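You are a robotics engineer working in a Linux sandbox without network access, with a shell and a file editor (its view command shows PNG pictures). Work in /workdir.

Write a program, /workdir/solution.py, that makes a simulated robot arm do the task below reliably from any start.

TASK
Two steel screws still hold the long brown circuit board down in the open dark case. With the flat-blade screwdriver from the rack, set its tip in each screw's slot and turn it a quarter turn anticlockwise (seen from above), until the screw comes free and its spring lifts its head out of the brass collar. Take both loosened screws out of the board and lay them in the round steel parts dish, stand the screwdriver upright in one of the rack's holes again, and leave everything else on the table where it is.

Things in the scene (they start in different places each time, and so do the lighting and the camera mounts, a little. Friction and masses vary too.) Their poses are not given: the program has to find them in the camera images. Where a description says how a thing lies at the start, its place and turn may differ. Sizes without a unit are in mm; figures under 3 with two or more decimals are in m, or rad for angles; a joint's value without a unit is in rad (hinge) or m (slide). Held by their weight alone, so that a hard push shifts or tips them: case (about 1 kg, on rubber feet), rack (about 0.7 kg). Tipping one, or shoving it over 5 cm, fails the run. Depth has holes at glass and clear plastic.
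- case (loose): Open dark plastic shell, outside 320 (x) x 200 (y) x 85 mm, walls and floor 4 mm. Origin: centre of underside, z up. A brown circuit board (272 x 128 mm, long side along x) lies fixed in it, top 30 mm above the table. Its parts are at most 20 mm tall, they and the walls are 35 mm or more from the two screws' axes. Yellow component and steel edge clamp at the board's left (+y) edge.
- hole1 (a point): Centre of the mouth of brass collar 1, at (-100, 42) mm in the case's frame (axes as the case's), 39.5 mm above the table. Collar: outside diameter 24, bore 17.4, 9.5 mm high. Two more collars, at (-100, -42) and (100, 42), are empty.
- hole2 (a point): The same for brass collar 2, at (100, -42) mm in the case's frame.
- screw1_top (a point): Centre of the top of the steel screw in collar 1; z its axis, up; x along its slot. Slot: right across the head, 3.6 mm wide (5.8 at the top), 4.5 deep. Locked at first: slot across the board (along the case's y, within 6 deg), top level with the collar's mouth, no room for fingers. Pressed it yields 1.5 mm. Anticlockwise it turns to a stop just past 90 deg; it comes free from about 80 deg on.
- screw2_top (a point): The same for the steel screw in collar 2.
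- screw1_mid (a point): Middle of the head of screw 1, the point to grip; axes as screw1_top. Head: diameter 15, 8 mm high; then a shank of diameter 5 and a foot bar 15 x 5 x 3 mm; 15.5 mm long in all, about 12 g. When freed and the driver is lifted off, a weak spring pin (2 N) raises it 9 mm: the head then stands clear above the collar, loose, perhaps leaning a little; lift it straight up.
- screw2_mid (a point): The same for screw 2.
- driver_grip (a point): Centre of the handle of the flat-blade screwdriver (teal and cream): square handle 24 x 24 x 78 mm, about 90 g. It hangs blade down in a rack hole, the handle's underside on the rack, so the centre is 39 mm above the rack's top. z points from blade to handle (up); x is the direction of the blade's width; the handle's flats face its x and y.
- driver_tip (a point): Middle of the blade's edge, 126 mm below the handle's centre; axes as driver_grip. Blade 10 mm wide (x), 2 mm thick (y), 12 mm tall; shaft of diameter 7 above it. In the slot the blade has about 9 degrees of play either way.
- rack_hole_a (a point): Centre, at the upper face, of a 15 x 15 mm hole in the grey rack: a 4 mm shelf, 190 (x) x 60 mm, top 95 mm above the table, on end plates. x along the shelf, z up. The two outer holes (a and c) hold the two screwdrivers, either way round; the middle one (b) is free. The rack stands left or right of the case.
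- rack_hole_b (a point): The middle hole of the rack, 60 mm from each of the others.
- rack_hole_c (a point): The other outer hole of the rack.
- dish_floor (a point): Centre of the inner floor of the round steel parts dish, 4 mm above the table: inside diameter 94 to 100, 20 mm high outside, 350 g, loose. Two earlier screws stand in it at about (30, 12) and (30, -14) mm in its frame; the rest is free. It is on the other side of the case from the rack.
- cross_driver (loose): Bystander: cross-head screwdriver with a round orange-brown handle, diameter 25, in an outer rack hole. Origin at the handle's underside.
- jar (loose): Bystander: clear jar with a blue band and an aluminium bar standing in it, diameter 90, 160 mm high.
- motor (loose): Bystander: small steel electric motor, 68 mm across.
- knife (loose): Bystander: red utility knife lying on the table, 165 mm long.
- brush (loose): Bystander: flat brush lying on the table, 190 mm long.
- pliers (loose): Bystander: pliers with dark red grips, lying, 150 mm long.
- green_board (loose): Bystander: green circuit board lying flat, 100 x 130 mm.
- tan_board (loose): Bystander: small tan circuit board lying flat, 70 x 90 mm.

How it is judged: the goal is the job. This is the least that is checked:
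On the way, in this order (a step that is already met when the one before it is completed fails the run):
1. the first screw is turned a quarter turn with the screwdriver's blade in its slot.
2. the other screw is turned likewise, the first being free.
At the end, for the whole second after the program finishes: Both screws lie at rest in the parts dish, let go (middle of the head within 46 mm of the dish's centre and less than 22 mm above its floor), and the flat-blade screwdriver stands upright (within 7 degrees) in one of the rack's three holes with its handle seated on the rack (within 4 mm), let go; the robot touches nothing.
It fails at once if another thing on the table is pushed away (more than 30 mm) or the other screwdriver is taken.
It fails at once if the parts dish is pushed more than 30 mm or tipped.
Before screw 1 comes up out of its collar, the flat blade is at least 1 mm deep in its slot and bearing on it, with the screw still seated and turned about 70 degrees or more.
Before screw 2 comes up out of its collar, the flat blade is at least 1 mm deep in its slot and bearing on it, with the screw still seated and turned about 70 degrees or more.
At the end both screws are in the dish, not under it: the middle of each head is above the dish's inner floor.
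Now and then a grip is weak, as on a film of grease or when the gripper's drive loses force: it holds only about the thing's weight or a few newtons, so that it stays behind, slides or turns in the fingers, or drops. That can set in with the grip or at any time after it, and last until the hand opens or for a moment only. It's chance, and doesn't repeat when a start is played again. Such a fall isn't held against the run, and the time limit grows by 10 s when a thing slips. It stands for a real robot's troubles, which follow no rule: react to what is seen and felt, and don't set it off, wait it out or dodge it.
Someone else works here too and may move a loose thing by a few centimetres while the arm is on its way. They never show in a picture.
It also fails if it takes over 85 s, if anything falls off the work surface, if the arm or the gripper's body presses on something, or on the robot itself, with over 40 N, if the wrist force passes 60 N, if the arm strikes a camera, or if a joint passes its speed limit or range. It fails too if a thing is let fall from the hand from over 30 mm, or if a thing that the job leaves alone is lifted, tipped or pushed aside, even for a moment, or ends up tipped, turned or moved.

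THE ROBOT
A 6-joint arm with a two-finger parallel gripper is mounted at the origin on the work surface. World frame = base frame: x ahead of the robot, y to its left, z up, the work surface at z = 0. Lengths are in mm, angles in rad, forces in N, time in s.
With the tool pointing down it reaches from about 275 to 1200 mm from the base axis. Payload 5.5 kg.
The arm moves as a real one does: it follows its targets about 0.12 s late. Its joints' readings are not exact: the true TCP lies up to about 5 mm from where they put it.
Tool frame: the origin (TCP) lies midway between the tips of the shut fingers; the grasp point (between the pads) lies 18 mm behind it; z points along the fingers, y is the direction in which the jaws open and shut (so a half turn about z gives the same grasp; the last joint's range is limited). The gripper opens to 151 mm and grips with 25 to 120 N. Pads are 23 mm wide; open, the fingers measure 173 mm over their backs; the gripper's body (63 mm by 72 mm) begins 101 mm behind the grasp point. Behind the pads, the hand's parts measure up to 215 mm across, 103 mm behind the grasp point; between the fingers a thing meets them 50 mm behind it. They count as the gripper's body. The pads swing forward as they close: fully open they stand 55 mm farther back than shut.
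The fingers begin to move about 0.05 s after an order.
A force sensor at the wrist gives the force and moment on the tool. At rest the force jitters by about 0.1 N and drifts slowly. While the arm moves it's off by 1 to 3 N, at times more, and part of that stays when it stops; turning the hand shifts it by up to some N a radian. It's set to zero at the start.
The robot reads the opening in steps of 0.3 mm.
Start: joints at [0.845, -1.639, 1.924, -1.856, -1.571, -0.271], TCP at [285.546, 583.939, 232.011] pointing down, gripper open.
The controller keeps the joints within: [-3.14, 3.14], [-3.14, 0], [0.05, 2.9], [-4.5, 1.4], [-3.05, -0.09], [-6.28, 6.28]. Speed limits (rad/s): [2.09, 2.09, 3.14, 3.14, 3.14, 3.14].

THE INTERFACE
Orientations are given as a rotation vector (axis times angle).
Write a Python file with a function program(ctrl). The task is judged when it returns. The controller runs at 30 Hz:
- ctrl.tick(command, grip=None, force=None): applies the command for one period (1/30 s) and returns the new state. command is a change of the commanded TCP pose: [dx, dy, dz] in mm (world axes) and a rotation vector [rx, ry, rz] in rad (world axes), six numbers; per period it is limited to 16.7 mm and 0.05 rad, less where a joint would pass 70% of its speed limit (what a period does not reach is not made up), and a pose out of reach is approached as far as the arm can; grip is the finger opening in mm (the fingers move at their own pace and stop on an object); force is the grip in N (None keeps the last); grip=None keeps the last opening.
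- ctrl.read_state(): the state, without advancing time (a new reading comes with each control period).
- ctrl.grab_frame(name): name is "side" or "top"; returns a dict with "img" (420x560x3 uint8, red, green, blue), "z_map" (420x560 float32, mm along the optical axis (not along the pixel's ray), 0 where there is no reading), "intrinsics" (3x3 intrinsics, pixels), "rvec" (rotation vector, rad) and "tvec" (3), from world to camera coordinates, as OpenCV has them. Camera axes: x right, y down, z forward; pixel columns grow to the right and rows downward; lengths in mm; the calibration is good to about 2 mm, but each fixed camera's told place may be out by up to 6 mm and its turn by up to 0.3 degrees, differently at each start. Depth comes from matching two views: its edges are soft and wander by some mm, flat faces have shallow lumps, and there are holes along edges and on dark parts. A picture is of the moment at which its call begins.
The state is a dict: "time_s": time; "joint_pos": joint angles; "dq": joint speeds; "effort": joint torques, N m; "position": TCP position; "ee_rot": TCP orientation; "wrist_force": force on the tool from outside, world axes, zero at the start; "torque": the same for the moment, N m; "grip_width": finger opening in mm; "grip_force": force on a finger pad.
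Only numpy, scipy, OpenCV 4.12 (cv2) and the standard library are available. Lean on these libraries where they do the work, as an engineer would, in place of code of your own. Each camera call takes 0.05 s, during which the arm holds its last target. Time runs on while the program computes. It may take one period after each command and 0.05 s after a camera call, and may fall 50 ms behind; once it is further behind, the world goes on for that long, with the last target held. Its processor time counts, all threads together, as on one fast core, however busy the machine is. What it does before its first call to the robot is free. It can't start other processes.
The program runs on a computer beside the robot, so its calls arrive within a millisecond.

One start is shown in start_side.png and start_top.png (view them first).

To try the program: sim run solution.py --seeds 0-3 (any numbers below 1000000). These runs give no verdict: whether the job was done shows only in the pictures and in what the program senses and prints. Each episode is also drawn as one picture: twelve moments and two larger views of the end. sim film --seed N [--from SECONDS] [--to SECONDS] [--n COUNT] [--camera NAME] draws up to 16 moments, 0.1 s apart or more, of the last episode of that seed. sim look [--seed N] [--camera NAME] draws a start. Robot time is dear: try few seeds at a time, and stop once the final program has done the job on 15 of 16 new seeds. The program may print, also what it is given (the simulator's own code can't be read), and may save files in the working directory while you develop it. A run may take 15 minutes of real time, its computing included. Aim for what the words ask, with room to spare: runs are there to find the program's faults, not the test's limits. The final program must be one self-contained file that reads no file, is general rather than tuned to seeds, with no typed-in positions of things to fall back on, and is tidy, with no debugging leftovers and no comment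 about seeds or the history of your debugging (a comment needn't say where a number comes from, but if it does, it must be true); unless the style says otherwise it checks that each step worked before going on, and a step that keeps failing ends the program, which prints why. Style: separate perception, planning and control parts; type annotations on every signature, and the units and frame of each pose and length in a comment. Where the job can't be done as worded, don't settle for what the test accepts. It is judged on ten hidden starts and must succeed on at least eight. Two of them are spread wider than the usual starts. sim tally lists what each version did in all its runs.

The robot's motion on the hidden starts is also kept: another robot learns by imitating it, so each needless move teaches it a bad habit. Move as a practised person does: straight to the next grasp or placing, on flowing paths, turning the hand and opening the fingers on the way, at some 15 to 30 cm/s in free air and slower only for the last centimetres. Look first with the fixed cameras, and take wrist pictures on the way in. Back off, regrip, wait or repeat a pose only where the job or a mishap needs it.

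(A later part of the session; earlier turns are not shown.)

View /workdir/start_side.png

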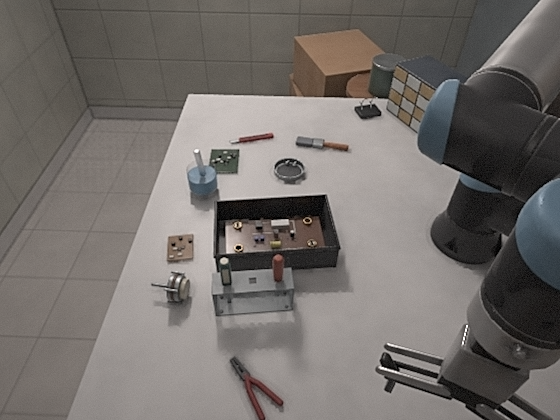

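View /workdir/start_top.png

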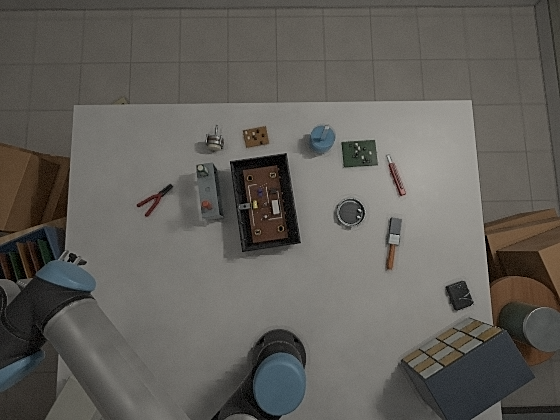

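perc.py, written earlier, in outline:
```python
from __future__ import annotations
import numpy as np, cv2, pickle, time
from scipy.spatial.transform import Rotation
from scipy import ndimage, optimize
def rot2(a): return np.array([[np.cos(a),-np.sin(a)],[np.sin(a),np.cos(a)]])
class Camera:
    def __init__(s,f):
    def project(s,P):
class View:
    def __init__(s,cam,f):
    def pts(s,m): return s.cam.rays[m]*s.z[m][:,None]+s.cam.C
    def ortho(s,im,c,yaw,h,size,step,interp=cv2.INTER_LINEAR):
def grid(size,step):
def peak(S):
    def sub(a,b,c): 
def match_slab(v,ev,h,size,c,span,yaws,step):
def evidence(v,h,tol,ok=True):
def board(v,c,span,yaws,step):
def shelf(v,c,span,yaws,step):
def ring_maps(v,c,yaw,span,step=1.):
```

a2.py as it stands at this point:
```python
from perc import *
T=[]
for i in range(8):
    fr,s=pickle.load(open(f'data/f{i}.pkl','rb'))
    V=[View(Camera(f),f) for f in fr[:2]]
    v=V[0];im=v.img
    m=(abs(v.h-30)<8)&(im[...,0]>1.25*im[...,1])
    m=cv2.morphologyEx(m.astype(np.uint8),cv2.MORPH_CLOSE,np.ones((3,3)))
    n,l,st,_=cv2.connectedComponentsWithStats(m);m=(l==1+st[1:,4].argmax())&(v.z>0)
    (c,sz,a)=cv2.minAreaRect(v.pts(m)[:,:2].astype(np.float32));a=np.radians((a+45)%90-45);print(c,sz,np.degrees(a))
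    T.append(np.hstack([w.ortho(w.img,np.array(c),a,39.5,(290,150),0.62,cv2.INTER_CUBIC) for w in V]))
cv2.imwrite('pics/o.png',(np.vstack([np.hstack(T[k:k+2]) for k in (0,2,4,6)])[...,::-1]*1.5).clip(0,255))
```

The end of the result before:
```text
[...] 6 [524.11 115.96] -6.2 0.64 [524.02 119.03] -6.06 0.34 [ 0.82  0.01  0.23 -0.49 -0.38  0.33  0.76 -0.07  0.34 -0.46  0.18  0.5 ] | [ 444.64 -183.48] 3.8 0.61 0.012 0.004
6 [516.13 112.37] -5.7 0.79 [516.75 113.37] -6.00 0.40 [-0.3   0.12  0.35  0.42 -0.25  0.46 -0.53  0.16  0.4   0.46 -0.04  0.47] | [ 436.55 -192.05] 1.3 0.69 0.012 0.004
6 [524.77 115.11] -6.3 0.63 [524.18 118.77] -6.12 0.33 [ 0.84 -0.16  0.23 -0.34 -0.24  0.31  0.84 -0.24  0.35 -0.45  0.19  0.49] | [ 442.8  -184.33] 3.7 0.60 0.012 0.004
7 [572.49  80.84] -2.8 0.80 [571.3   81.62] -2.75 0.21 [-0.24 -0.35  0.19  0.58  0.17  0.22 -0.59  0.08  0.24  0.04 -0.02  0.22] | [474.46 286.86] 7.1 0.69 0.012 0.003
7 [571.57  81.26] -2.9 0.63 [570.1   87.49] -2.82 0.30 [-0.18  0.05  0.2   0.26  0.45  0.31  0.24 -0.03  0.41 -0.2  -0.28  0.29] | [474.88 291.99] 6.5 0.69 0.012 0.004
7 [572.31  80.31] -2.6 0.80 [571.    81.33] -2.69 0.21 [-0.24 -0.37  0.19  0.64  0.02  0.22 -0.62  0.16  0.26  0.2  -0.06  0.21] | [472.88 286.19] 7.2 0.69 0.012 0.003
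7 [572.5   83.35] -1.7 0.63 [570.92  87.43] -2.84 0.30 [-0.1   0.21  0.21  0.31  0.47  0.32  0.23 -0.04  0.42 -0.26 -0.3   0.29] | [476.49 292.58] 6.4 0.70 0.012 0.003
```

```bash
cd /workdir; mkdir -p logs; cat > rec.py <<'E'

# ---- development recorder
import pickle as _pk, os as _os, traceback as _tb
class _Rec:
    def __init__(s,c): s.c=c; s.S=[]; s.F=[]; s.M=[]
    def tick(s,command,grip=None,force=None):
        st=s.c.tick(command,grip,force); s.S.append((st,np.array(command),grip)); return st
    def read_state(s): return s.c.read_state()
    def grab_frame(s,n):
        st=s.c.read_state(); f=s.c.grab_frame(n); s.F.append((n,st,f)); return f
_prog=program
def program(ctrl):
    r=_Rec(ctrl)
    try: _prog(r)
    except Exception: print(_tb.format_exc())
    name='logs/%s_%d.pkl'%(_TAG,int(abs(r.F[0][2]['tvec'][1])*1000)%100000)
    print('LOG',name,'t=%.1f'%ctrl.read_state()['time_s'])
    _pk.dump((r.S,r.F),open(name,'wb'))
E
cat > ex1.py <<'E'
def toolR(yaw): return Rotation.from_euler('z',yaw)*Rotation.from_euler('x',np.pi)
class Arm:
    def __init__(s,c):
        s.c=c;s.st=c.read_state();x=Rotation.from_rotvec(s.st['ee_rot']).as_matrix()[:,0]
        s.cmd=np.r_[s.st['position'],np.arctan2(x[1],x[0])]
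    def step(s,p,grip=None,force=None):
        d=p-s.cmd;s.cmd=np.array(p,float);s.st=s.c.tick([d[0],d[1],d[2],0,0,d[3]],grip,force)
    def go(s,p,v=200,grip=None):
        a=s.cmd.copy();p=np.array(p,float);T=max(np.linalg.norm((p-a)[:3])/v*1.5,abs(p[3]-a[3])/0.7,.3);n=int(T*30)
        for i in range(1,n+1):
            u=i/n;s.step(a+(p-a)*(u*u*(3-2*u)),grip)
    def wait(s,n,grip=None,force=None):
        for i in range(n): s.step(s.cmd,grip,force)
    def rep(s,m): print(m,'%.2f'%s.st['time_s'],s.cmd,s.st['position'],s.st['wrist_force'],s.st['torque']*1000,s.st['grip_width'],s.st['grip_force'])
def program(ctrl):
    ft=ctrl.grab_frame('top');fs=ctrl.grab_frame('side')
    vt=View(Camera(ft),ft);vs=View(Camera(fs),fs)
    R=[]
    for v in (vt,vs):
        p,a,sc=board(v,np.array([550,0.]),(300,400),np.radians(np.arange(-40,41,8)),8)
        p,a,sc=board(v,p,(16,16),a+np.radians(np.arange(-6,7,2)),2)
        p,a,s2,e=collars(v,p,a);R.append(np.r_[p,a])
    case=np.mean(R,0);d=case[:2]-R[0][:2];v=vt
    q,b,sq=shelf(v,np.array([550,0.]),(300,560),np.radians(np.arange(-40,41,8)),8)
    q,b,sq=shelf(v,q,(16,16),b+np.radians(np.arange(-6,7,2)),2)
    H=[]
    for sg in(-1,1):
        c=q+rot2(b)@[60*sg,0];im=v.ortho(v.img,c,b,173,(12,12),2).mean((0,1));H.append((im[0]/im[1],c))
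    h=min(H,key=lambda x:x[0])[1]+d
    print(R,q,b,h)
    A=Arm(ctrl)
    def look():
        A.wait(8);ctrl.grab_frame('side');ctrl.grab_frame('top');A.rep('look')
    A.go([h[0],h[1],240,b],grip=60);look()
    A.go([h[0],h[1],190,b]);look()
    A.go([h[0],h[1],120,b],v=100);look()
    for i in range(25): A.wait(1,0,60)
    look()
    A.go([h[0],h[1],250,b]);look()
    s1=case[:2]+rot2(case[2])@COLLARS[0]
    A.go([s1[0],s1[1],250,case[2]-np.pi/2]);look()
    A.go([s1[0],s1[1],190,case[2]-np.pi/2]);look()
    A.go([s1[0],s1[1],165,case[2]-np.pi/2]);look()
    f0=A.st['wrist_force']
    for i in range(120):
        A.step(A.cmd+[0,0,-.25,0])
        if A.st['wrist_force'][2]-f0[2]>10:break
    look()
    A.go([s1[0],s1[1],165,case[2]-np.pi/2]);look()
    A.go([s1[0],s1[1],165,case[2]]);look()
E
(cat perc.py ex1.py; echo "_TAG='e1'"; cat rec.py) > dev.py; sim run dev.py --seeds 0-1; ls pics
```

```text
seed 0: ran (19.07 s)
  peaks (forces smoothed over 0.04 s; joint_speed as a share of its limit): {'wrist_N': 14.21, 'joint_speed': 0.33}
  printed:
    [array([501.66,  92.93,  -0.2 ]), array([500.46,  91.66,  -0.19])] [460.86 323.54] -0.12542007779020248 [400.72 330.41]
    look 2.43 [400.72 330.41 240.    -0.13] [400.74 330.44 240.01] [ 2.41 -2.83 -0.34] [-105.15  -82.43  -33.83] 60.092 0.0
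    look 3.17 [400.72 330.41 190.    -0.13] [400.65 330.37 189.97] [ 3.01 -2.84 -0.74] [-109.02 -111.1   -37.43] 60.092 0.0
    look 4.57 [400.72 330.41 120.    -0.13] [400.73 330.41 119.99] [ 2.77 -3.06 -0.42] [-112.96  -93.45  -36.41] 60.092 0.0
    look 5.77 [400.72 330.41 120.    -0.13] [401.12 330.58 120.39] [ 3.08 -2.86  3.19] [ -49.8  -241.94  -40.14] 22.244 60.32370686531067
    look 7.10 [400.72 330.41 250.    -0.13] [400.69 330.41 249.91] [ 2.61 -2.63 -1.14] [-101.33  -75.91  -33.16] 22.244 59.77996587753296
    look 9.80 [411.11 152.9  250.    -1.77] [411.06 152.92 249.92] [-0.6  -7.25 -1.21] [-264.42   23.72  -66.73] 22.244 59.74402964115143
    look 10.60 [411.11 152.9  190.    -1.77] [410.97 152.9  189.92] [-0.24 -6.79 -0.95] [-239.65   17.48  -57.8 ] 22.244 59.72936511039734
    look 11.27 [411.11 152.9  165.    -1.77] [410.97 152.9  164.9 ] [-0.84 -7.2  -1.4 ] [-260.87   32.98  -63.7 ] 22.244 59.7288715839386
    look 14.40 [411.11 152.9  144.25  -1.77] [411.67 152.83 145.06] [-4.4  -7.79 13.59] [-647.67 1991.17  -57.03] 22.244 61.6773302069123
    look 15.07 [411.11 152.9  165.    -1.77] [411.09 152.92 164.91] [-0.6  -7.01 -1.21] [-256.2    31.33  -65.78] 22.244 59.713459610939026
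    look 17.67 [411.11 152.9  165.    -0.2 ] [411.02 152.94 164.92] [ 2.54 -3.92 -1.43] [-142.08  -79.89  -39.95] 22.244 59.669437408447266
    LOG logs/e1_48351.pkl t=17.8
seed 1: ran (23.93 s)
  peaks (forces smoothed over 0.04 s; joint_speed as a share of its limit): {'wrist_N': 10.78, 'joint_speed': 0.36}
  printed:
    [array([524.27,  38.54,   0.18]), array([527.66,  39.2 ,   0.18])] [ 414.61 -336.51] -0.015468046680240682 [ 356.31 -335.25]
    look 7.27 [ 356.31 -335.25  240.     -0.02] [ 356.31 -335.26  240.  ] [-2.22 -0.16  0.05] [-11.1   27.49 -16.7 ] 60.092 0.0
    look 8.00 [ 356.31 -335.25  190.     -0.02] [ 356.29 -335.15  189.98] [-2.35 -0.17  0.24] [-13.57  20.05 -13.07] 60.092 0.0
    look 9.40 [ 356.31 -335.25  120.     -0.02] [ 356.32 -335.25  120.01] [-2.48  0.09  0.04] [-6.43 26.36 -7.72] 60.092 0.0
    look 10.60 [ 356.31 -335.25  120.     -0.02] [ 356.52 -335.62  120.4 ] [-2.4  -0.2   4.39] [-80.55 -24.15 -15.9 ] 22.244 60.35557232640713
    look 11.93 [ 356.31 -335.25  250.     -0.02] [ 356.32 -335.21  249.92] [-2.47 -0.28 -1.29] [  0.48  29.82 -10.77] 22.244 59.567243197634525
    look 15.30 [420.09  62.4  250.    -1.39] [420.02  62.44 249.9 ] [-3.95  2.51 -1.21] [  6.56  27.85 -65.67] 22.244 59.64161486939702
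    look 16.10 [420.09  62.4  190.    -1.39] [419.92  62.44 189.92] [-3.8   2.56 -0.7 ] [ -3.79  26.38 -67.55] 22.244 59.625389810644265
    look 16.77 [420.09  62.4  165.    -1.39] [419.96  62.44 164.93] [-3.97  2.73 -0.84] [ -6.99  29.08 -71.16] 22.244 59.625152274275024
    look 19.27 [420.09  62.4  149.    -1.39] [420.08  62.17 148.99] [-3.45 -0.32 -1.05] [-1334.19  -114.61   -68.24] 22.244 59.9128545138592
    look 19.93 [420.09  62.4  165.    -1.39] [420.08  62.42 164.94] [-3.82  2.49 -1.19] [  9.25  31.08 -62.15] 22.244 59.83448809132824
    look 22.53 [420.09  62.4  165.     0.18] [420.02  62.43 164.91] [-2.02 -0.08 -0.87] [-8.54  5.07 -1.6 ] 22.244 59.79792974747397
    LOG logs/e1_50281.pkl t=22.6
seed 0 drawn, picture: /workdir/pics/film_10_0.png
seed 1 drawn, picture: /workdir/pics/film_10_1.png
2 run
film_10_0.png
film_10_1.png
h.png
o.png
r.png
t.png
z.png
```

View /workdir/pics/film_10_0.png

```bash
cd /workdir; cat > a4.py <<'E'
from perc import *
import sys
rows=[]
for nm in ('e1_48351','e1_50281'):
    S,F=pickle.load(open(f'logs/{nm}.pkl','rb'))
    cam=Camera(F[1][2]);T=[]
    print([f['tvec'] for n,s,f in F[1:6]])
    for k in (4,6,8,10,16,18,22):
        n,st,f=F[k];p=st['position'];u=cam.project(p-[0,0,20]).astype(int)
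        im=cv2.getRectSubPix(f['img'],(66,120),(float(u[0]),float(u[1])))
        T.append(cv2.resize(im[...,::-1],None,fx=4,fy=4,interpolation=cv2.INTER_CUBIC))
    rows.append(np.hstack(T))
    for st,c,g in S:
        t=st['time_s']
        if (nm[3]=='4' and (4.6<t<5.6 or 12.8<t<14.4)) or (nm[3]=='5' and 18<t<19.3): print('%.2f'%t,st['position'],st['wrist_force'],st['torque']*1000,st['grip_width'],'%.1f'%st['grip_force'])
cv2.imwrite('pics/a.png',np.vstack(rows))
E
python3 a4.py
```

View /workdir/pics/a.png

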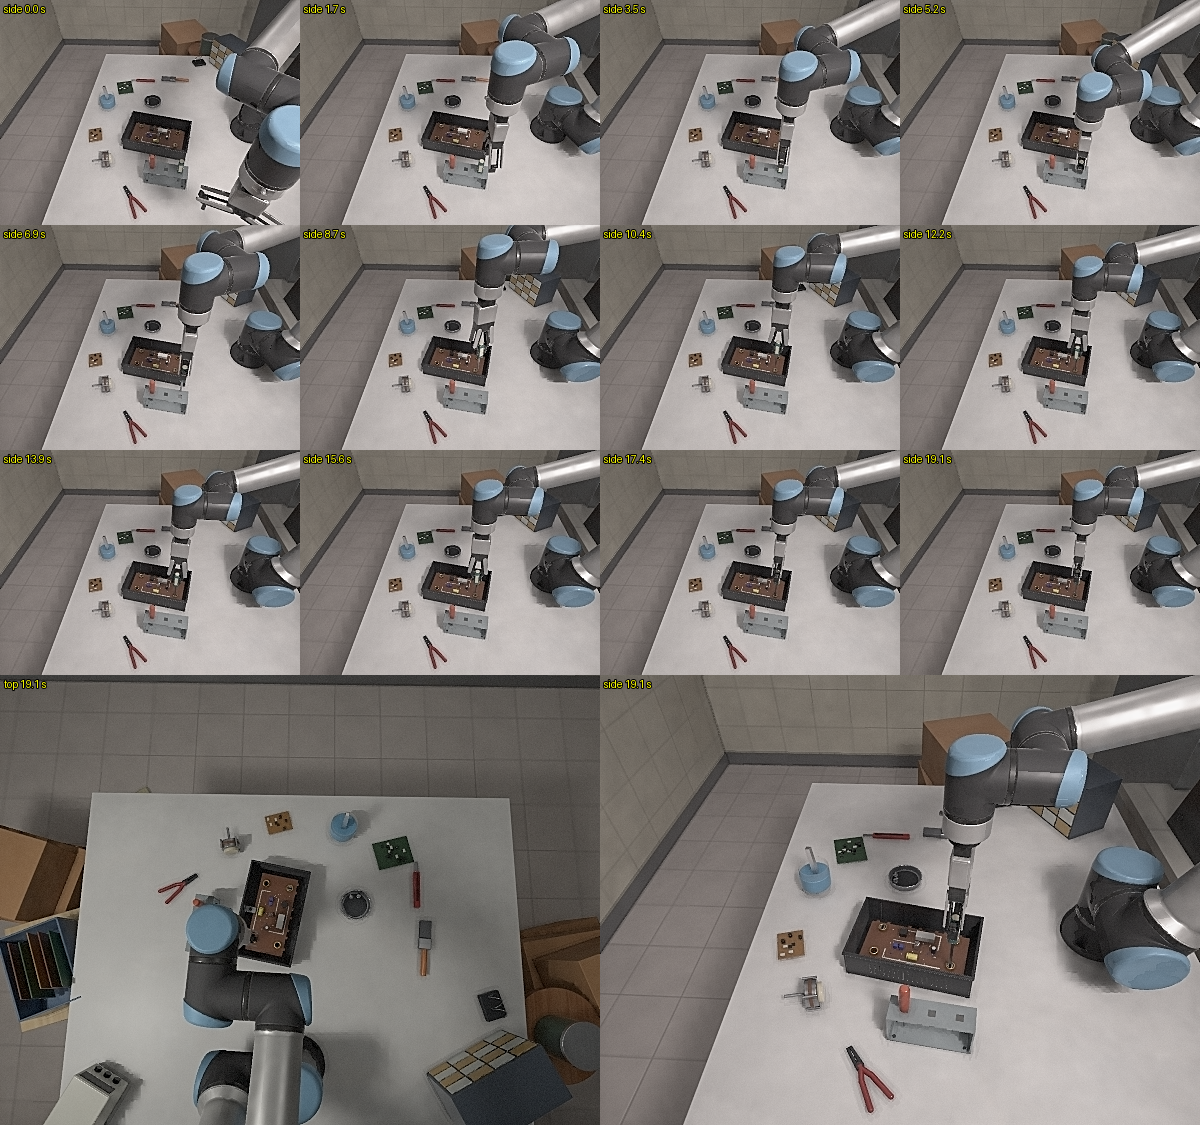

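```text
[array([ 540.97,   95.03, 1205.74]), array([ 540.97,   95.03, 1205.74]), array([ -10.23,  548.35, 1180.12]), array([ 540.97,   95.03, 1205.74]), array([ -10.23,  548.35, 1180.12])]
4.70 [400.74 330.43 120.03] [ 2.59 -2.8  -0.36] [-108.48  -90.16  -35.96] 60.092 0.0
4.73 [400.75 330.43 120.01] [ 2.79 -3.1  -0.49] [-100.24  -93.95  -32.61] 58.431999999999995 0.0
4.77 [400.75 330.43 120.02] [ 2.61 -3.04 -0.63] [-108.63  -92.1   -30.1 ] 53.784 0.0
4.80 [400.72 330.4  119.99] [ 2.81 -2.89 -0.59] [-103.59  -83.76  -37.98] 48.472 0.0
4.83 [400.74 330.43 120.01] [ 2.61 -3.05 -0.45] [-106.33  -89.81  -33.44] 43.16 0.0
4.87 [400.73 330.41 120.  ] [ 2.6  -3.02 -0.37] [-111.33  -95.04  -35.98] 37.848 0.0
4.90 [400.74 330.42 120.02] [ 2.75 -2.88 -0.58] [-111.57  -89.19  -37.74] 32.20399999999999 0.0
4.93 [400.74 330.4  120.  ] [ 3.35 -4.29 -0.51] [-416.35 -216.33  -33.8 ] 26.892 0.0
4.97 [400.8  330.47 120.08] [-1.72 -5.63 19.24] [-1059.88  1686.64   -16.75] 22.576 51.4
5.00 [401.15 330.58 120.43] [ 2.89 -2.8   3.33] [ -14.9  -273.75  -33.65] 22.244 60.4
5.03 [401.11 330.56 120.39] [ 3.16 -2.87  3.31] [ -54.17 -271.47  -41.49] 22.244 60.3
5.07 [401.12 330.54 120.38] [ 3.03 -2.96  3.21] [ -63.21 -249.24  -37.77] 22.244 60.3
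5.10 [401.09 330.56 120.35] [ 3.08 -2.92  3.3 ] [ -60.01 -246.52  -37.01] 22.244 60.3
5.13 [401.13 330.55 120.39] [ 2.98 -2.96  3.39] [ -58.18 -242.66  -34.55] 22.244 60.3
5.17 [401.13 330.55 120.39] [ 2.94 -3.15  3.39] [ -53.56 -246.21  -36.96] 22.244 60.3
5.20 [401.13 330.56 120.39] [ 2.91 -2.81  3.21] [ -62.86 -242.31  -38.21] 22.244 60.3
5.23 [401.13 330.55 120.39] [ 3.1  -2.92  3.54] [ -60.13 -242.36  -37.39] 22.244 60.3
5.27 [401.12 330.55 120.38] [ 3.19 -2.91  3.43] [ -55.5  -241.4   -32.52] 22.244 60.3
5.30 [401.1  330.56 120.36] [ 3.14 -2.71  3.25] [ -57.   -246.8   -35.15] 22.244 60.3
5.33 [401.14 330.57 120.42] [ 3.01 -2.95  3.53] [ -59.33 -242.34  -29.86] 22.244 60.3
5.37 [401.1  330.57 120.37] [ 3.34 -2.87  3.46] [ -56.23 -245.73  -34.72] 22.244 60.3
5.40 [401.09 330.55 120.36] [ 2.98 -2.74  3.26] [ -56.53 -246.02  -39.69] 22.244 60.3
5.43 [401.12 330.57 120.4 ] [ 3.07 -2.72  3.23] [ -57.17 -239.44  -29.73] 22.244 60.3
5.47 [401.12 330.56 120.39] [ 3.06 -2.78  3.44] [ -54.77 -241.12  -39.68] 22.244 60.3
5.50 [401.15 330.54 120.41] [ 2.94 -2.88  3.16] [ -59.61 -242.21  -38.23] 22.244 60.3
5.53 [401.11 330.56 120.36] [ 3.08 -2.91  3.19] [ -49.35 -249.82  -37.23] 22.244 60.3
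5.57 [401.12 330.55 120.39] [ 3.02 -2.98  3.4 ] [ -51.02 -244.21  -38.52] 22.244 60.3
12.83 [411.02 152.9  154.69] [-0.25 -6.88 -0.89] [-242.6    18.35  -60.84] 22.244 59.7
12.87 [411.03 152.91 154.47] [-0.32 -7.02 -0.99] [-243.68    9.73  -60.83] 22.244 59.7
12.90 [411.02 152.9  154.23] [-0.25 -6.83 -0.97] [-257.62    6.38  -64.51] 22.244 59.7
12.93 [411.02 152.92 153.95] [-0.43 -6.98 -1.07] [-250.67   11.77  -56.65] 22.244 59.7
12.97 [411.01 152.91 153.72] [-0.21 -7.3  -0.77] [-255.66   10.09  -61.18] 22.244 59.7
13.00 [411.03 152.9  153.48] [-0.14 -7.23 -1.04] [-259.12    5.26  -56.47] 22.244 59.7
13.03 [411.03 152.91 153.22] [-0.22 -7.16 -0.91] [-254.44   13.29  -60.95] 22.244 59.7
13.07 [411.04 152.92 152.98] [ 0.08 -6.97 -0.93] [-251.17    4.2   -66.85] 22.244 59.7
13.10 [411.06 152.9  152.74] [-0.13 -6.92 -1.24] [-238.58   16.35  -59.94] 22.244 59.7
13.13 [411.03 152.92 152.48] [-0.39 -7.03 -0.69] [-259.39   19.5   -67.42] 22.244 59.7
13.17 [411.   152.92 152.21] [-0.4  -6.9  -0.78] [-248.89   16.57  -63.34] 22.244 59.7
13.20 [411.01 152.92 151.94] [-0.31 -7.   -0.48] [-253.62   23.8   -60.45] 22.244 59.7
13.23 [411.05 152.92 151.74] [-0.4  -7.07  0.44] [-247.06   72.41  -60.13] 22.244 59.7
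13.27 [411.11 152.92 151.55] [-0.71 -7.11  1.42] [-236.23  118.83  -61.29] 22.244 59.9
13.30 [411.17 152.91 151.38] [-0.74 -7.44  1.24] [-221.57  206.04  -56.21] 22.244 60.0
13.33 [411.2  152.91 151.17] [-1.21 -7.18  2.2 ] [-218.75  267.44  -59.48] 22.244 60.1
13.37 [411.21 152.91 150.94] [-0.67 -7.42 -0.26] [-410.4   109.73  -67.75] 22.244 59.8
13.40 [411.1  152.9  150.57] [-1.26 -8.05 -0.6 ] [-704.92  265.91  -63.6 ] 22.244 59.7
13.43 [411.07 152.82 150.29] [-1.56 -7.91 -0.4 ] [-768.57  286.48  -58.61] 22.244 59.7
13.47 [411.01 152.83 149.97] [-1.5  -7.85 -0.76] [-766.9   321.4   -62.24] 22.244 59.7
13.50 [410.98 152.83 149.72] [-1.44 -7.94 -0.75] [-777.28  326.05  -66.18] 22.244 59.7
13.53 [410.97 152.81 149.45] [-1.36 -7.74 -0.89] [-783.49  325.47  -59.28] 22.244 59.7
13.57 [410.98 152.81 149.2 ] [-1.64 -7.97 -0.78] [-787.71  329.05  -61.76] 22.244 59.7
13.60 [410.97 152.81 148.93] [-1.41 -8.19 -0.75] [-801.39  331.7   -61.58] 22.244 59.7
13.63 [410.97 152.82 148.71] [-1.3  -8.28 -0.81] [-812.3   334.19  -67.24] 22.244 59.7
13.67 [410.97 152.82 148.45] [-1.11 -8.21 -0.83] [-809.93  339.37  -63.07] 22.244 59.7
13.70 [410.96 152.82 148.18] [-1.15 -8.31 -0.82] [-823.48  341.86  -58.57] 22.244 59.7
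13.73 [410.97 152.82 147.94] [-1.02 -8.18 -0.64] [-825.17  350.09  -62.18] 22.244 59.7
13.77 [410.96 152.81 147.69] [-1.18 -8.22 -0.62] [-825.84  352.51  -57.36] 22.244 59.7
13.80 [410.96 152.8  147.43] [-1.29 -8.44 -0.24] [-825.23  329.06  -58.49] 22.244 59.7
13.83 [410.98 152.79 147.21] [-1.18 -8.4   0.63] [-850.    242.35  -62.4 ] 22.244 59.7
13.87 [411.08 152.79 147.04] [-1.05 -8.25  1.1 ] [-855.24  232.81  -58.79] 22.244 59.8
13.90 [411.1  152.8  146.83] [-1.2  -8.2   1.19] [-856.18  267.85  -61.39] 22.244 59.8
13.93 [411.12 152.8  146.59] [-1.19 -8.1   1.23] [-864.1   297.67  -59.55] 22.244 59.8
13.97 [411.14 152.78 146.36] [-1.53 -8.25  1.27] [-861.56  297.09  -62.29] 22.244 59.8
14.00 [411.13 152.78 146.12] [-1.25 -7.96  1.71] [-855.45  360.21  -58.72] 22.244 60.0
14.03 [411.16 152.78 145.9 ] [-1.76 -7.85  3.34] [-819.58  519.71  -58.18] 22.244 60.3
14.07 [411.21 152.78 145.71] [-2.09 -7.79  5.29] [-779.13  741.33  -63.34] 22.244 60.5
14.10 [411.29 152.79 145.55] [-2.67 -7.77  7.52] [-739.87  970.99  -58.9 ] 22.244 60.8
14.13 [411.4  152.78 145.44] [-2.89 -7.75  9.04] [-707.69 1208.09  -58.74] 22.244 61.1
14.17 [411.48 152.79 145.3 ] [-3.45 -7.57 11.2 ] [-685.67 1452.68  -61.88] 22.244 61.3
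14.20 [411.57 152.8  145.2 ] [-3.73 -7.67 12.46] [-658.99 1664.48  -56.66] 22.244 61.5
14.23 [411.61 152.79 145.12] [-4.19 -7.82 13.4 ] [-649.99 1806.97  -57.48] 22.244 61.6
14.27 [411.63 152.8  145.09] [-4.61 -7.92 13.66] [-646.91 1891.56  -59.8 ] 22.244 61.7
14.30 [411.68 152.8  145.1 ] [-4.33 -7.63 13.68] [-649.51 1940.13  -57.52] 22.244 61.7
14.33 [411.68 152.8  145.09] [-4.44 -7.71 13.71] [-649.49 1969.22  -58.26] 22.244 61.7
14.37 [411.67 152.82 145.06] [-4.67 -7.7  13.81] [-649.24 1977.88  -61.76] 22.244 61.7
[array([ 525.28,   87.29, 1215.2 ]), array([ 525.28,   87.29, 1215.2 ]), array([ -22.82,  550.28, 1159.76]), array([ 525.28,   87.29, 1215.2 ]), array([ -22.82,  550.28, 1159.76])]
18.03 [420.04  62.44 156.98] [-3.78  3.04 -0.92] [  9.2   22.65 -62.76] 22.244 59.6
18.07 [420.02  62.46 156.71] [-3.71  3.19 -0.82] [  4.02  32.45 -66.66] 22.244 59.6
18.10 [420.01  62.44 156.46] [-3.46  2.97 -0.98] [  2.12  22.23 -72.32] 22.244 59.6
18.13 [420.02  62.44 156.23] [-3.75  3.   -0.9 ] [  0.52  20.61 -64.57] 22.244 59.6
18.17 [420.02  62.44 155.96] [-3.74  2.75 -0.78] [ -2.48  26.38 -66.55] 22.244 59.6
18.20 [420.    62.45 155.7 ] [-3.49  2.73 -0.71] [  0.58  25.34 -67.65] 22.244 59.6
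18.23 [420.03  62.44 155.48] [-3.75  2.61 -0.76] [ -2.58  32.52 -57.26] 22.244 59.6
18.27 [420.02  62.41 155.21] [-3.5   2.59 -0.95] [  4.92  26.19 -69.47] 22.244 59.6
18.30 [420.01  62.43 154.96] [-3.47  2.72 -0.95] [ -0.25  21.27 -65.17] 22.244 59.6
18.33 [420.04  62.43 154.75] [-3.5   2.53 -1.01] [  2.37  26.27 -65.71] 22.244 59.6
18.37 [420.04  62.44 154.5 ] [-3.5   2.58 -0.64] [  1.55  28.37 -63.31] 22.244 59.6
18.40 [420.02  62.45 154.2 ] [-3.42  2.58 -0.96] [ -0.84  29.01 -69.74] 22.244 59.6
18.43 [420.    62.46 153.95] [-3.89  2.56 -1.  ] [ -5.4   26.91 -67.26] 22.244 59.6
18.47 [420.01  62.45 153.7 ] [-3.85  2.5  -0.63] [  0.17  29.39 -71.29] 22.244 59.6
18.50 [420.02  62.44 153.48] [-3.97  2.66 -0.71] [  0.75  24.3  -68.5 ] 22.244 59.6
18.53 [420.02  62.43 153.22] [-3.84  2.73 -0.6 ] [  5.65  26.21 -69.34] 22.244 59.6
18.57 [420.01  62.44 152.95] [-4.01  2.65 -0.69] [  1.91  30.11 -69.18] 22.244 59.6
18.60 [420.    62.43 152.68] [-3.91  2.76 -1.03] [ -3.4   17.4  -68.94] 22.244 59.6
18.63 [420.    62.44 152.46] [-3.55  2.87 -0.99] [ -2.66  31.5  -62.73] 22.244 59.6
18.67 [420.03  62.42 152.24] [-3.54  2.51 -1.07] [ -3.    25.36 -61.84] 22.244 59.6
18.70 [420.02  62.43 151.97] [-3.58  2.76 -0.14] [ -8.33  55.04 -60.94] 22.244 59.6
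18.73 [420.04  62.41 151.76] [-3.82  2.24  1.07] [  0.09 185.65 -53.34] 22.244 59.8
18.77 [420.14  62.4  151.61] [-3.96  2.91  2.39] [ 23.63 291.89 -64.07] 22.244 60.0
18.80 [420.14  62.39 151.37] [-4.23  2.58  3.26] [ 50.2  414.66 -55.59] 22.244 60.2
18.83 [420.21  62.38 151.22] [-4.85  2.85  4.62] [ 73.64 536.02 -55.08] 22.244 60.3
18.87 [420.3   62.35 151.07] [-4.63  2.54  5.81] [103.31 646.3  -61.19] 22.244 60.5
18.90 [420.36  62.32 150.9 ] [-4.89  2.51  6.95] [118.26 752.51 -59.08] 22.244 60.6
18.93 [420.41  62.32 150.71] [-5.24  2.54  8.11] [144.25 875.18 -55.4 ] 22.244 60.8
18.97 [420.44  62.31 150.54] [-5.33  2.57  8.9 ] [169.92 980.39 -50.98] 22.244 60.9
19.00 [420.49  62.31 150.34] [-5.57  2.7   9.93] [ 195.93 1092.46  -47.84] 22.244 61.1
19.03 [420.57  62.28 150.19] [-6.    2.45 11.17] [ 211.91 1196.77  -45.93] 22.244 61.2
19.07 [420.58  62.25 150.  ] [-4.36  2.53  1.57] [100.92 275.72 -58.13] 22.244 59.8
19.10 [420.42  62.29 149.63] [-3.21  1.3  -1.73] [-730.01 -110.69  -68.27] 22.244 59.9
19.13 [420.18  62.26 149.26] [-3.28  0.09 -1.81] [-1175.64  -130.3    -61.99] 22.244 59.9
19.17 [420.09  62.2  149.07] [-3.48 -0.31 -1.45] [-1335.53  -130.6    -63.67] 22.244 59.9
19.20 [420.06  62.2  149.02] [-3.35 -0.13 -1.06] [-1342.63  -140.48   -63.88] 22.244 59.9
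19.23 [420.08  62.19 149.02] [-3.24 -0.23 -1.24] [-1334.5   -122.89   -62.68] 22.244 59.9
19.27 [420.08  62.17 148.99] [-3.45 -0.32 -1.05] [-1334.19  -114.61   -68.24] 22.244 59.9
```

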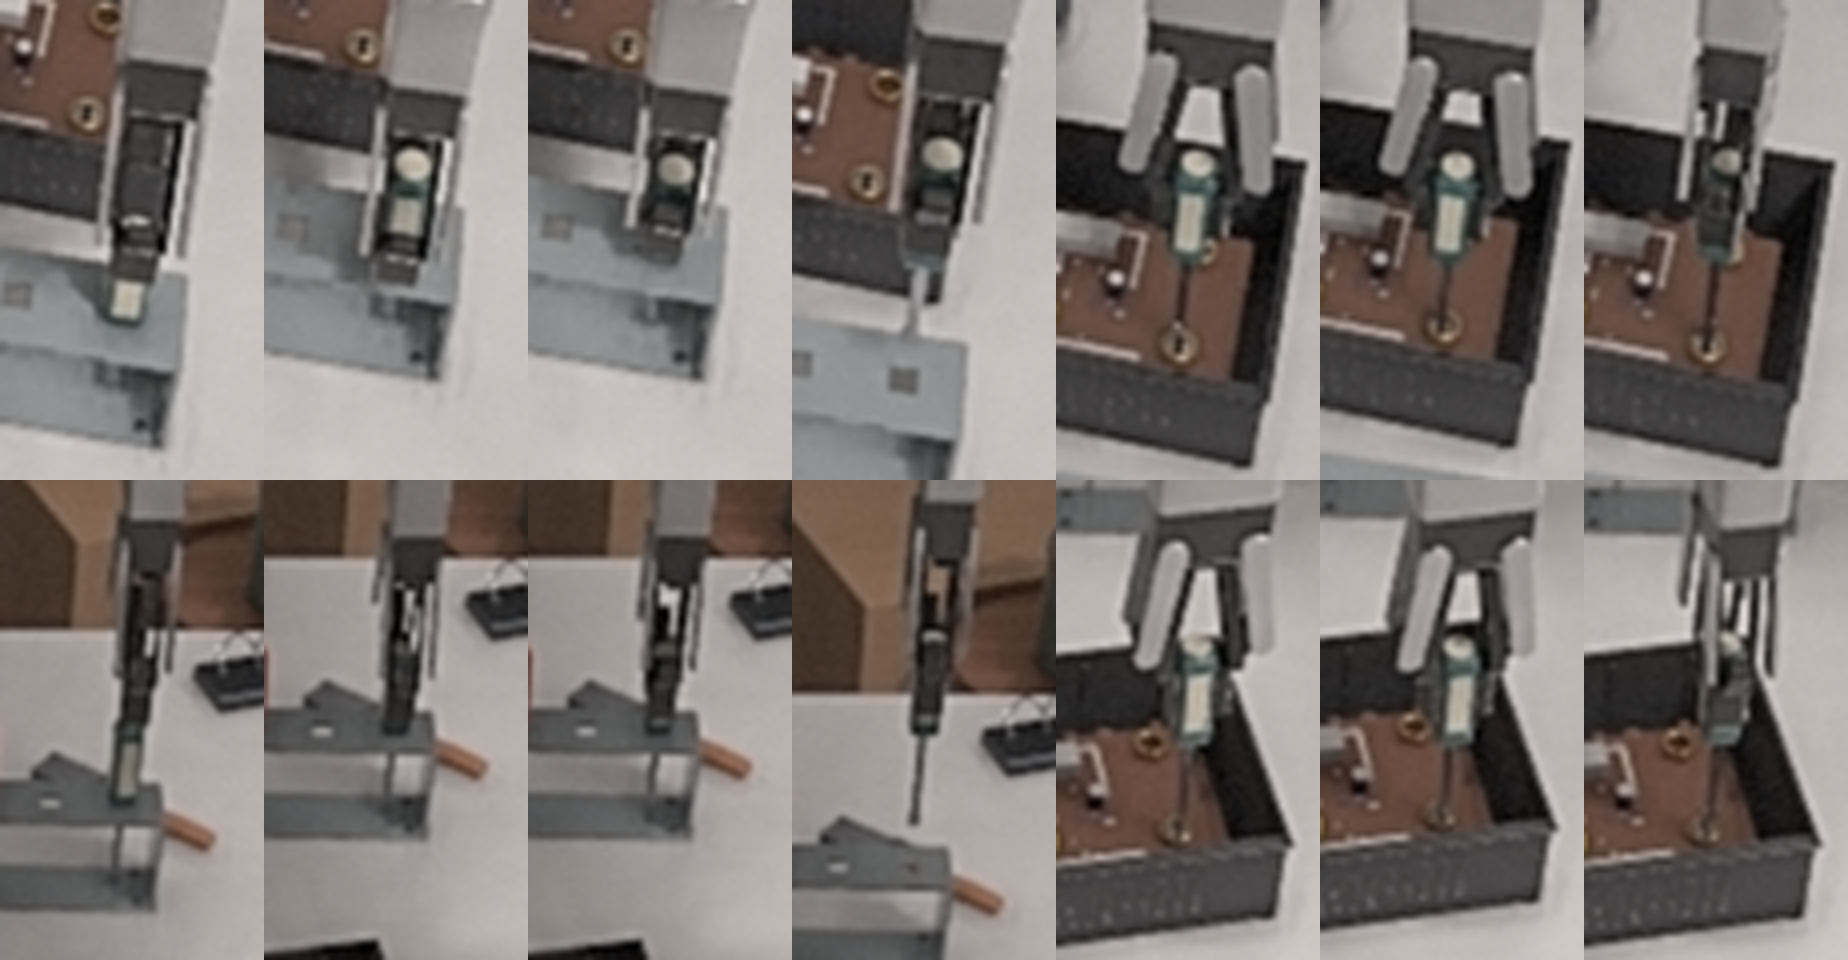

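```bash
cd /workdir; cat > a5.py <<'E'
from perc import *
for i in range(8):
    fr,s=pickle.load(open(f'data/f{i}.pkl','rb'));o=[]
    for f in fr[:2]:
        v=View(Camera(f),f);P=v.pts(v.h<-500)[:,2];m=np.percentile(P,30);o+=[np.median(P[abs(P-m)<25]),v.cam.C[2]-(-cv2.Rodrigues(f['rvec'])[0].T@f['tvec'])[2]]
        P=v.pts(abs(v.h-60)<45)
    print(np.array(o))
rows=[]
for nm in ('e1_48351','e1_50281'):
    S,F=pickle.load(open(f'logs/{nm}.pkl','rb'))
    cam=Camera(F[1][2]);A=np.zeros((900,460,3),np.uint8);B=A.copy();C=np.zeros((900,900,3),np.uint8)
    for k in range(2,len(F),2):
        n,st,f=F[k];v=View(cam,f);m=v.z>0;P=v.pts(m)-st['position'];R=Rotation.from_rotvec(st['ee_rot']).as_matrix();Q=P@R;col=f['img'][m][:,::-1]
        w=(np.hypot(P[:,0],P[:,1])<110)&(P[:,2]>20)&(P[:,2]<440)
        for q,c in zip(Q[w],col[w]):
            y=int(890+q[2]*2)
            if k<12:
                if abs(q[0])<15:A[y,int(230+q[1]*2)]=c//2+100
            elif 12<=k<22 and abs(q[1])<15:A[y,int(230+q[0]*2)]=(0,0,255)
            B[y,int(np.hypot(*q[:2])*4)]=c//2+100
            for j,(lo,hi) in enumerate(((150,190),(200,225),(235,255),(270,300))):
                if lo<-q[2]<hi and abs(q[:2]).max()<70: C[int(225+450*(j//2)+q[1]*3),int(225+450*(j%2)+q[0]*3)]=(255,255,255) if k<12 else (0,255,0)
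    for z in range(0,450,50): cv2.putText(B,str(z),(0,890-2*z),0,.4,(0,255,255))
    rows.append(np.hstack([A,B,C]))
cv2.imwrite('pics/a.png',np.vstack(rows))
E
python3 a5.py
```

View /workdir/pics/a.png

```text
[-750.96   -4.14 -749.66    0.35]
[-751.75   -1.99 -750.17   -0.71]
[-751.83   -1.26 -750.37    4.3 ]
[-751.39    6.86 -747.4    -0.54]
[-753.23    9.08 -749.64    2.61]
[-748.97   -0.67 -748.     -4.36]
[-751.89    2.65 -747.33   -3.39]
[-749.41   -0.41 -666.15   -3.57]
```

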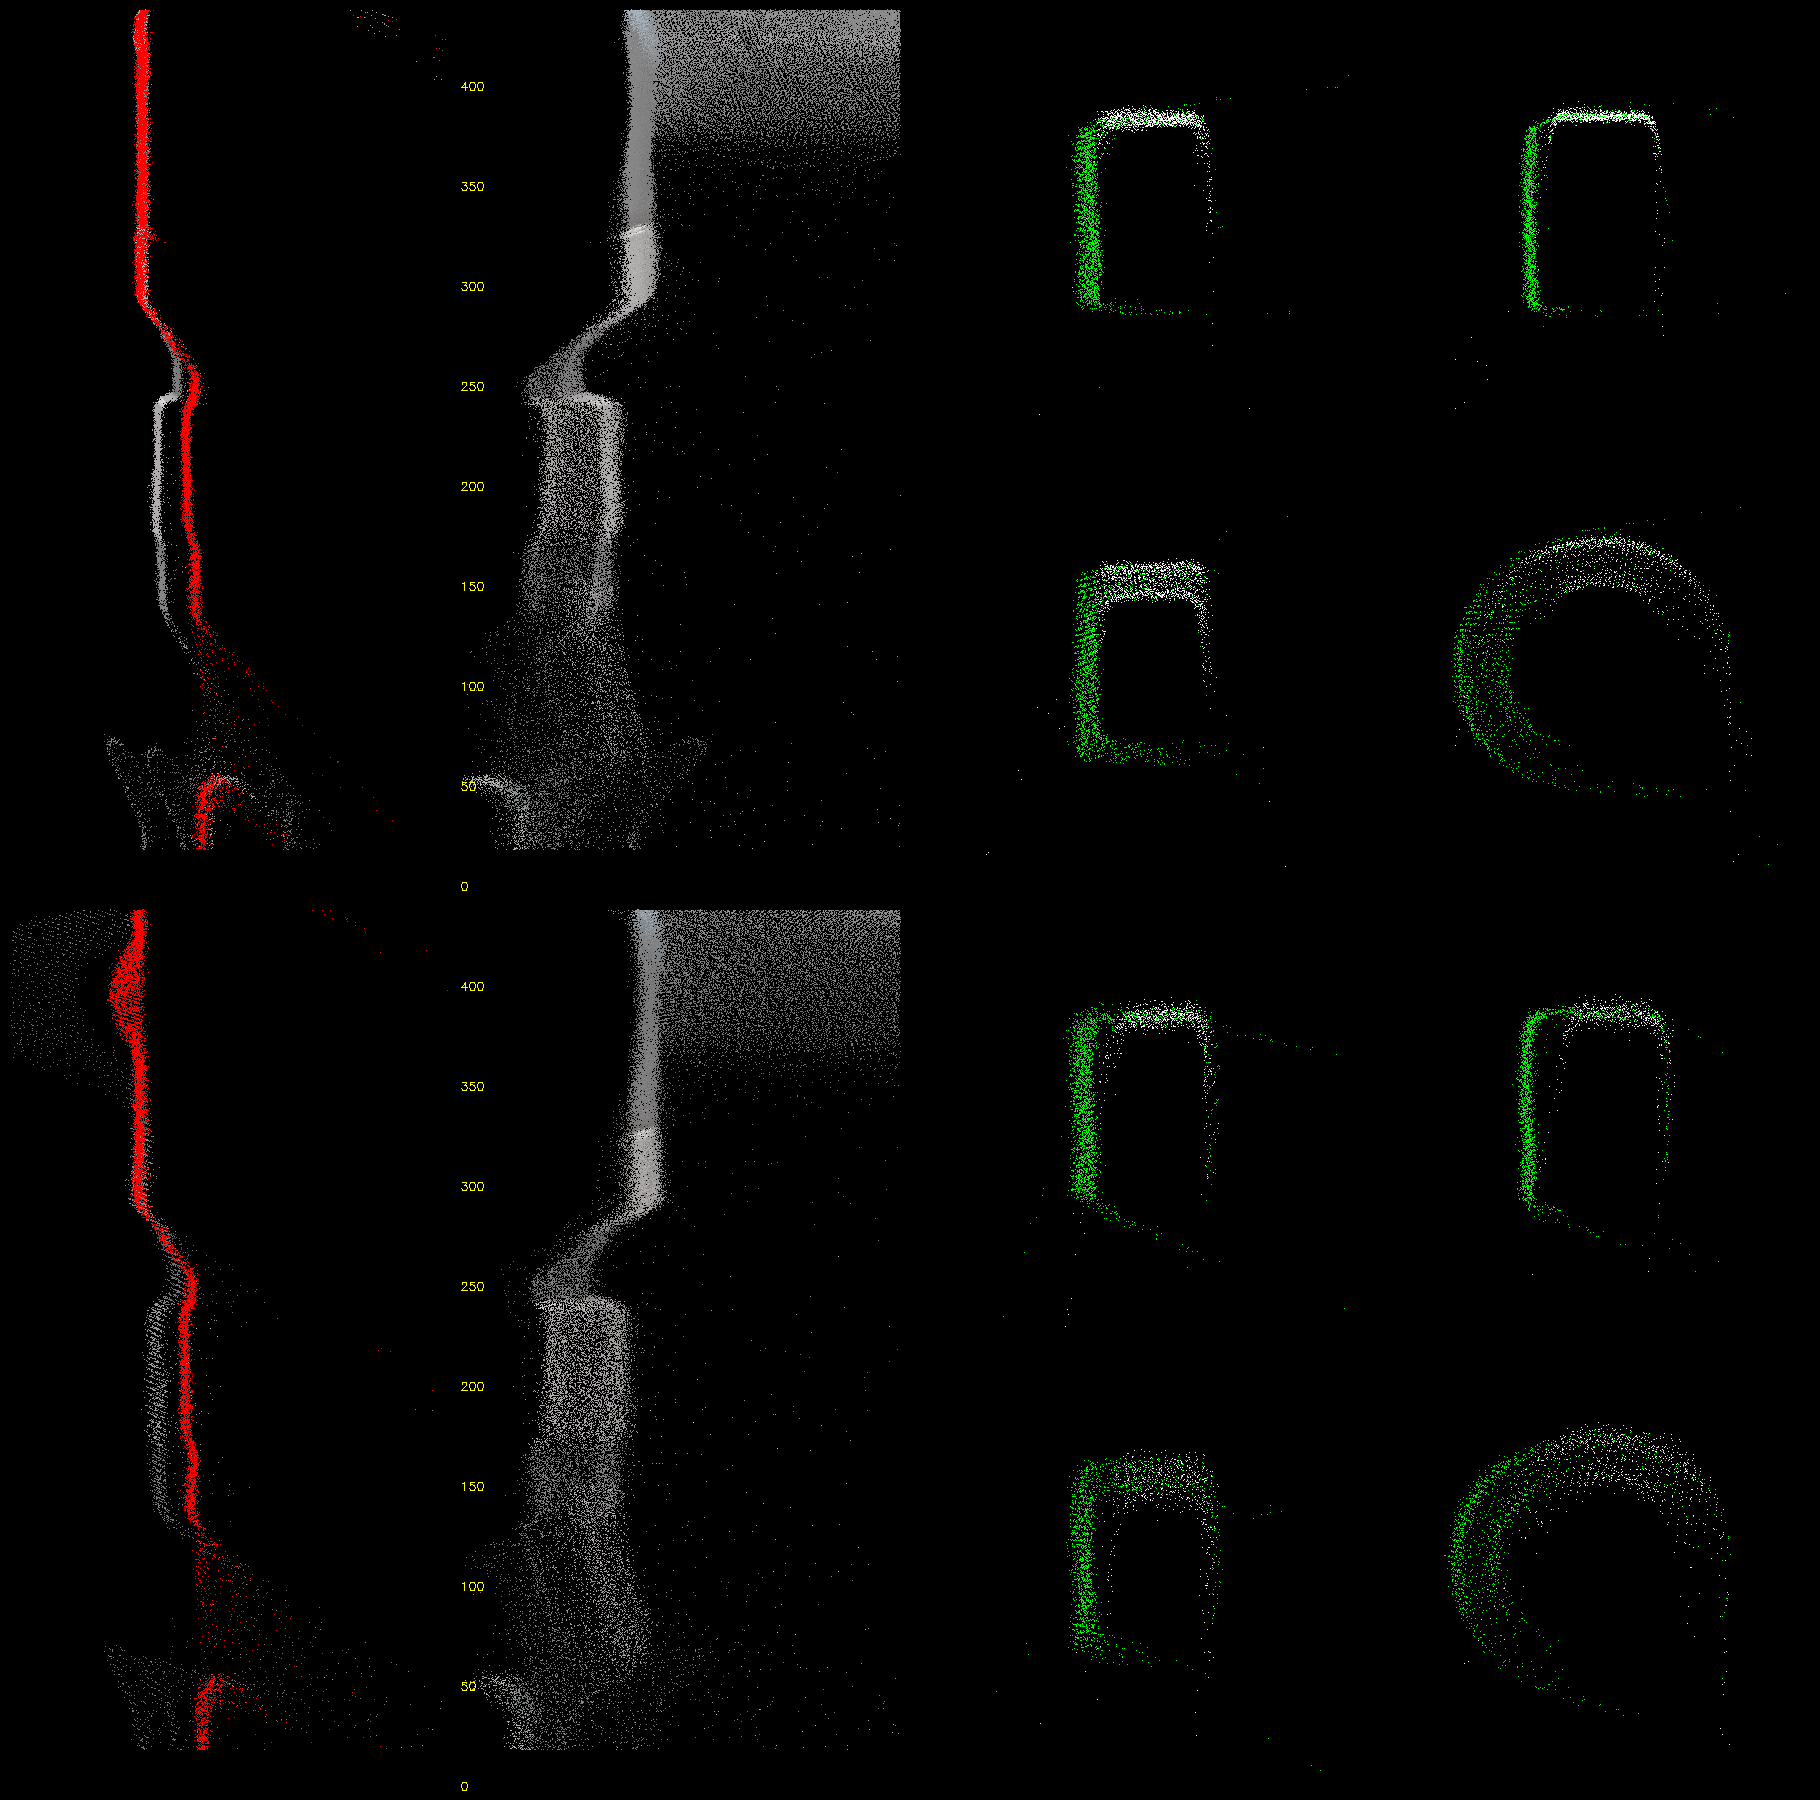

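```bash
cd /workdir; cat >> perc.py <<'E'
def wrist(v,p,free=False):
    m=(v.h>p[2]+300)&(v.h<p[2]+355);P=v.pts(m)[:,:2]-p[:2]
    P=P[np.hypot(*P.T)<62]
    if len(P)<60: return None
    u=v.cam.C[:2]-p[:2];u/=np.linalg.norm(u);c=np.zeros(2);R=44.5
    for it in range(8):
        D=P-c;r=np.hypot(*D.T);n=D/r[:,None];e=r-R
        w=(n@u>.5)/(1+(e/(6 if it<3 else 2))**2)
        A=np.c_[n,np.ones(len(n))] if free else n
        x=np.linalg.solve((A.T*w)@A+1e-3*np.eye(A.shape[1]),(A.T*w)@e);c=c+x[:2]
        if free:R+=x[2]
    return np.r_[c,R,w.sum()]
def body(v,p,R):
    m=(v.h>p[2]+185)&(v.h<p[2]+235);Q=(v.pts(m)-p)@R;Q=Q[np.hypot(*Q[:,:2].T)<55]
    a=Q[(abs(Q[:,0])<12)&(abs(Q[:,1])>25),1];b=Q[(abs(Q[:,1])<20)&(abs(Q[:,0])>12),0]
    return np.array([np.median(b) if len(b)>30 else np.nan,np.median(a) if len(a)>30 else np.nan])
def shaft(v,tip):
    # lateral offset of shaft
    u=tip[:2]-v.cam.C[:2];u/=np.linalg.norm(u);l=np.array([-u[1],u[0],0])
    xs=np.arange(-20,20.1,.5);o=[]
    for lo,hi in((25,50),(50,75)):
        zs=np.arange(lo,hi,2.);P=tip+xs[None,:,None]*l+zs[:,None,None]*[0,0,1]
        uv=v.cam.project(P).astype(np.float32);im=cv2.remap(v.img,uv,None,cv2.INTER_CUBIC)
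        g=np.log(im[...,0].clip(0)+10).mean(0);g=ndimage.gaussian_filter1d(g,4,order=2)
        o+=[peak(g[None])[0][0]*.5*l[0],g.max()*100]
    return np.array(o)
E
cat > a6.py <<'E'
from perc import *
for nm in ('e1_48351','e1_50281'):
    S,F=pickle.load(open(f'logs/{nm}.pkl','rb'))
    cam=Camera(F[1][2])
    for k in [1]+list(range(2,len(F),2)):
        n,st,f=F[k];v=View(cam,f);p=st['position'];R=Rotation.from_rotvec(st['ee_rot']).as_matrix()
        print(p,wrist(v,p),wrist(v,p,True),body(v,p,R),shaft(v,p+R[:,2]*112) if k>=10 else '',R[:2,2]*112)
E
python3 a6.py
```

```text
[285.56 583.94 232.  ] [   0.44   -0.05   44.5  2570.86] [  -0.04   -0.62   45.15 2595.96] [20.75 35.76]  [ 0. -0.]
[400.74 330.44 240.01] [   1.63    0.35   44.5  1524.34] [   1.53   -0.25   45.04 1532.97] [   nan -36.11]  [-0.  0.]
[400.65 330.37 189.97] [   1.88    0.25   44.5  1269.64] [   1.78   -0.28   44.98 1278.73] [   nan -36.13]  [-0.03 -0.01]
[400.73 330.41 119.99] [   2.25   -0.24   44.5  1003.69] [   2.3     0.04   44.25 1002.38] [  nan -36.4]  [-0.01 -0.01]
[401.12 330.58 120.39] [   1.9     0.09   44.5  1020.59] [   2.06    0.89   43.78 1018.2 ] [   nan -36.51]  [0.09 0.03]
[400.69 330.41 249.91] [   2.18    0.32   44.5  1591.73] [   1.94   -1.29   45.94 1624.16] [   nan -36.32] [-7.85  1.23 -8.48  1.68] [-0.01 -0.01]
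[411.06 152.92 249.92] [   3.26    0.28   44.5  1144.12] [   3.15   -0.68   45.34 1157.97] [-21.55    nan] [-4.99  2.14 -4.84  1.55] [-0.02  0.  ]
[410.97 152.9  189.92] [  3.76  -0.12  44.5  927.47] [  3.82   0.48  43.97 924.09] [-21.79    nan] [2.21 1.02 2.76 0.31] [-0.05  0.  ]
[410.97 152.9  164.9 ] [  3.42   0.34  44.5  879.83] [  3.6    1.83  43.19 873.13] [-21.75    nan] [1.66 1.62 1.62 1.21] [-0.04  0.  ]
[411.67 152.83 145.06] [  3.44   0.36  44.5  816.59] [  3.42  -0.02  44.84 821.42] [-21.39    nan] [1.2  0.93 0.34 0.92] [ 0.13 -0.03]
[411.09 152.92 164.91] [  3.84   0.06  44.5  869.2 ] [  3.85   0.15  44.43 868.31] [-21.9   nan] [1.56 1.85 1.69 1.37] [-0.01  0.  ]
[411.02 152.94 164.92] [  3.49   0.25  44.5  850.47] [  3.71   2.25  42.75 842.31] [   nan -36.29] [0.56 1.62 0.75 1.45] [-0.02  0.  ]
[285.53 583.94 232.02] [   0.2     0.77   44.5  2806.38] [   0.12    0.68   44.6  2811.29] [21.52 34.26]  [-0. -0.]
[ 356.31 -335.26  240.  ] [  2.87   2.05  44.5  115.37] [  3.86   9.1   38.14 116.69] [   nan -36.04]  [-0. -0.]
[ 356.29 -335.15  189.98] [  3.5    1.43  44.5  313.44] [  4.36   4.93  41.33 312.13] [   nan -37.98]  [-0.01  0.03]
[ 356.32 -335.25  120.01] [  4.06   0.34  44.5  298.36] [  4.18   1.02  43.91 298.17] [   nan -37.58]  [-0.    0.01]
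[ 356.52 -335.62  120.4 ] [  3.     0.76  44.5  297.93] [  2.88   0.15  45.04 299.73] [   nan -37.53]  [ 0.05 -0.09]
[ 356.32 -335.21  249.92] [ 5.44  1.44 44.5  39.97] [ 5.54  8.06 38.47 39.83] [   nan -34.93] [2.33 2.01 2.72 2.17] [-0.01  0.  ]
[420.02  62.44 249.9 ] [  2.9    1.56  44.5  855.66] [  2.89   1.47  44.57 856.2 ] [-22.86 -36.51] [-6.83  4.49 -6.58  3.44] [-0.02  0.01]
[419.92  62.44 189.92] [  2.95   2.27  44.5  845.35] [  3.06   3.34  43.56 840.01] [-22.34 -37.07] [-14.65   0.53  -7.22   2.17] [-0.04  0.01]
[419.96  62.44 164.93] [  2.86   1.77  44.5  747.46] [  2.86   1.73  44.53 747.45] [-23.01 -37.37] [  0.84   0.91 -14.88   0.8 ] [-0.04  0.01]
[420.08  62.17 148.99] [  2.45   2.79  44.5  734.7 ] [  2.72   4.84  42.7  731.41] [-21.85 -36.27] [0.24 1.13 1.26 1.1 ] [-0.01 -0.06]
[420.08  62.42 164.94] [  1.85   2.55  44.5  788.23] [  2.04   3.84  43.36 780.33] [-22.55 -37.19] [-19.85   1.09 -15.55   1.  ] [-0.01  0.  ]
[420.02  62.43 164.91] [  2.38   2.15  44.5  785.92] [  2.37   2.03  44.6  786.62] [ 24.12 -37.07] [ -0.33   0.9  -15.01   1.06] [-0.02  0.  ]
```

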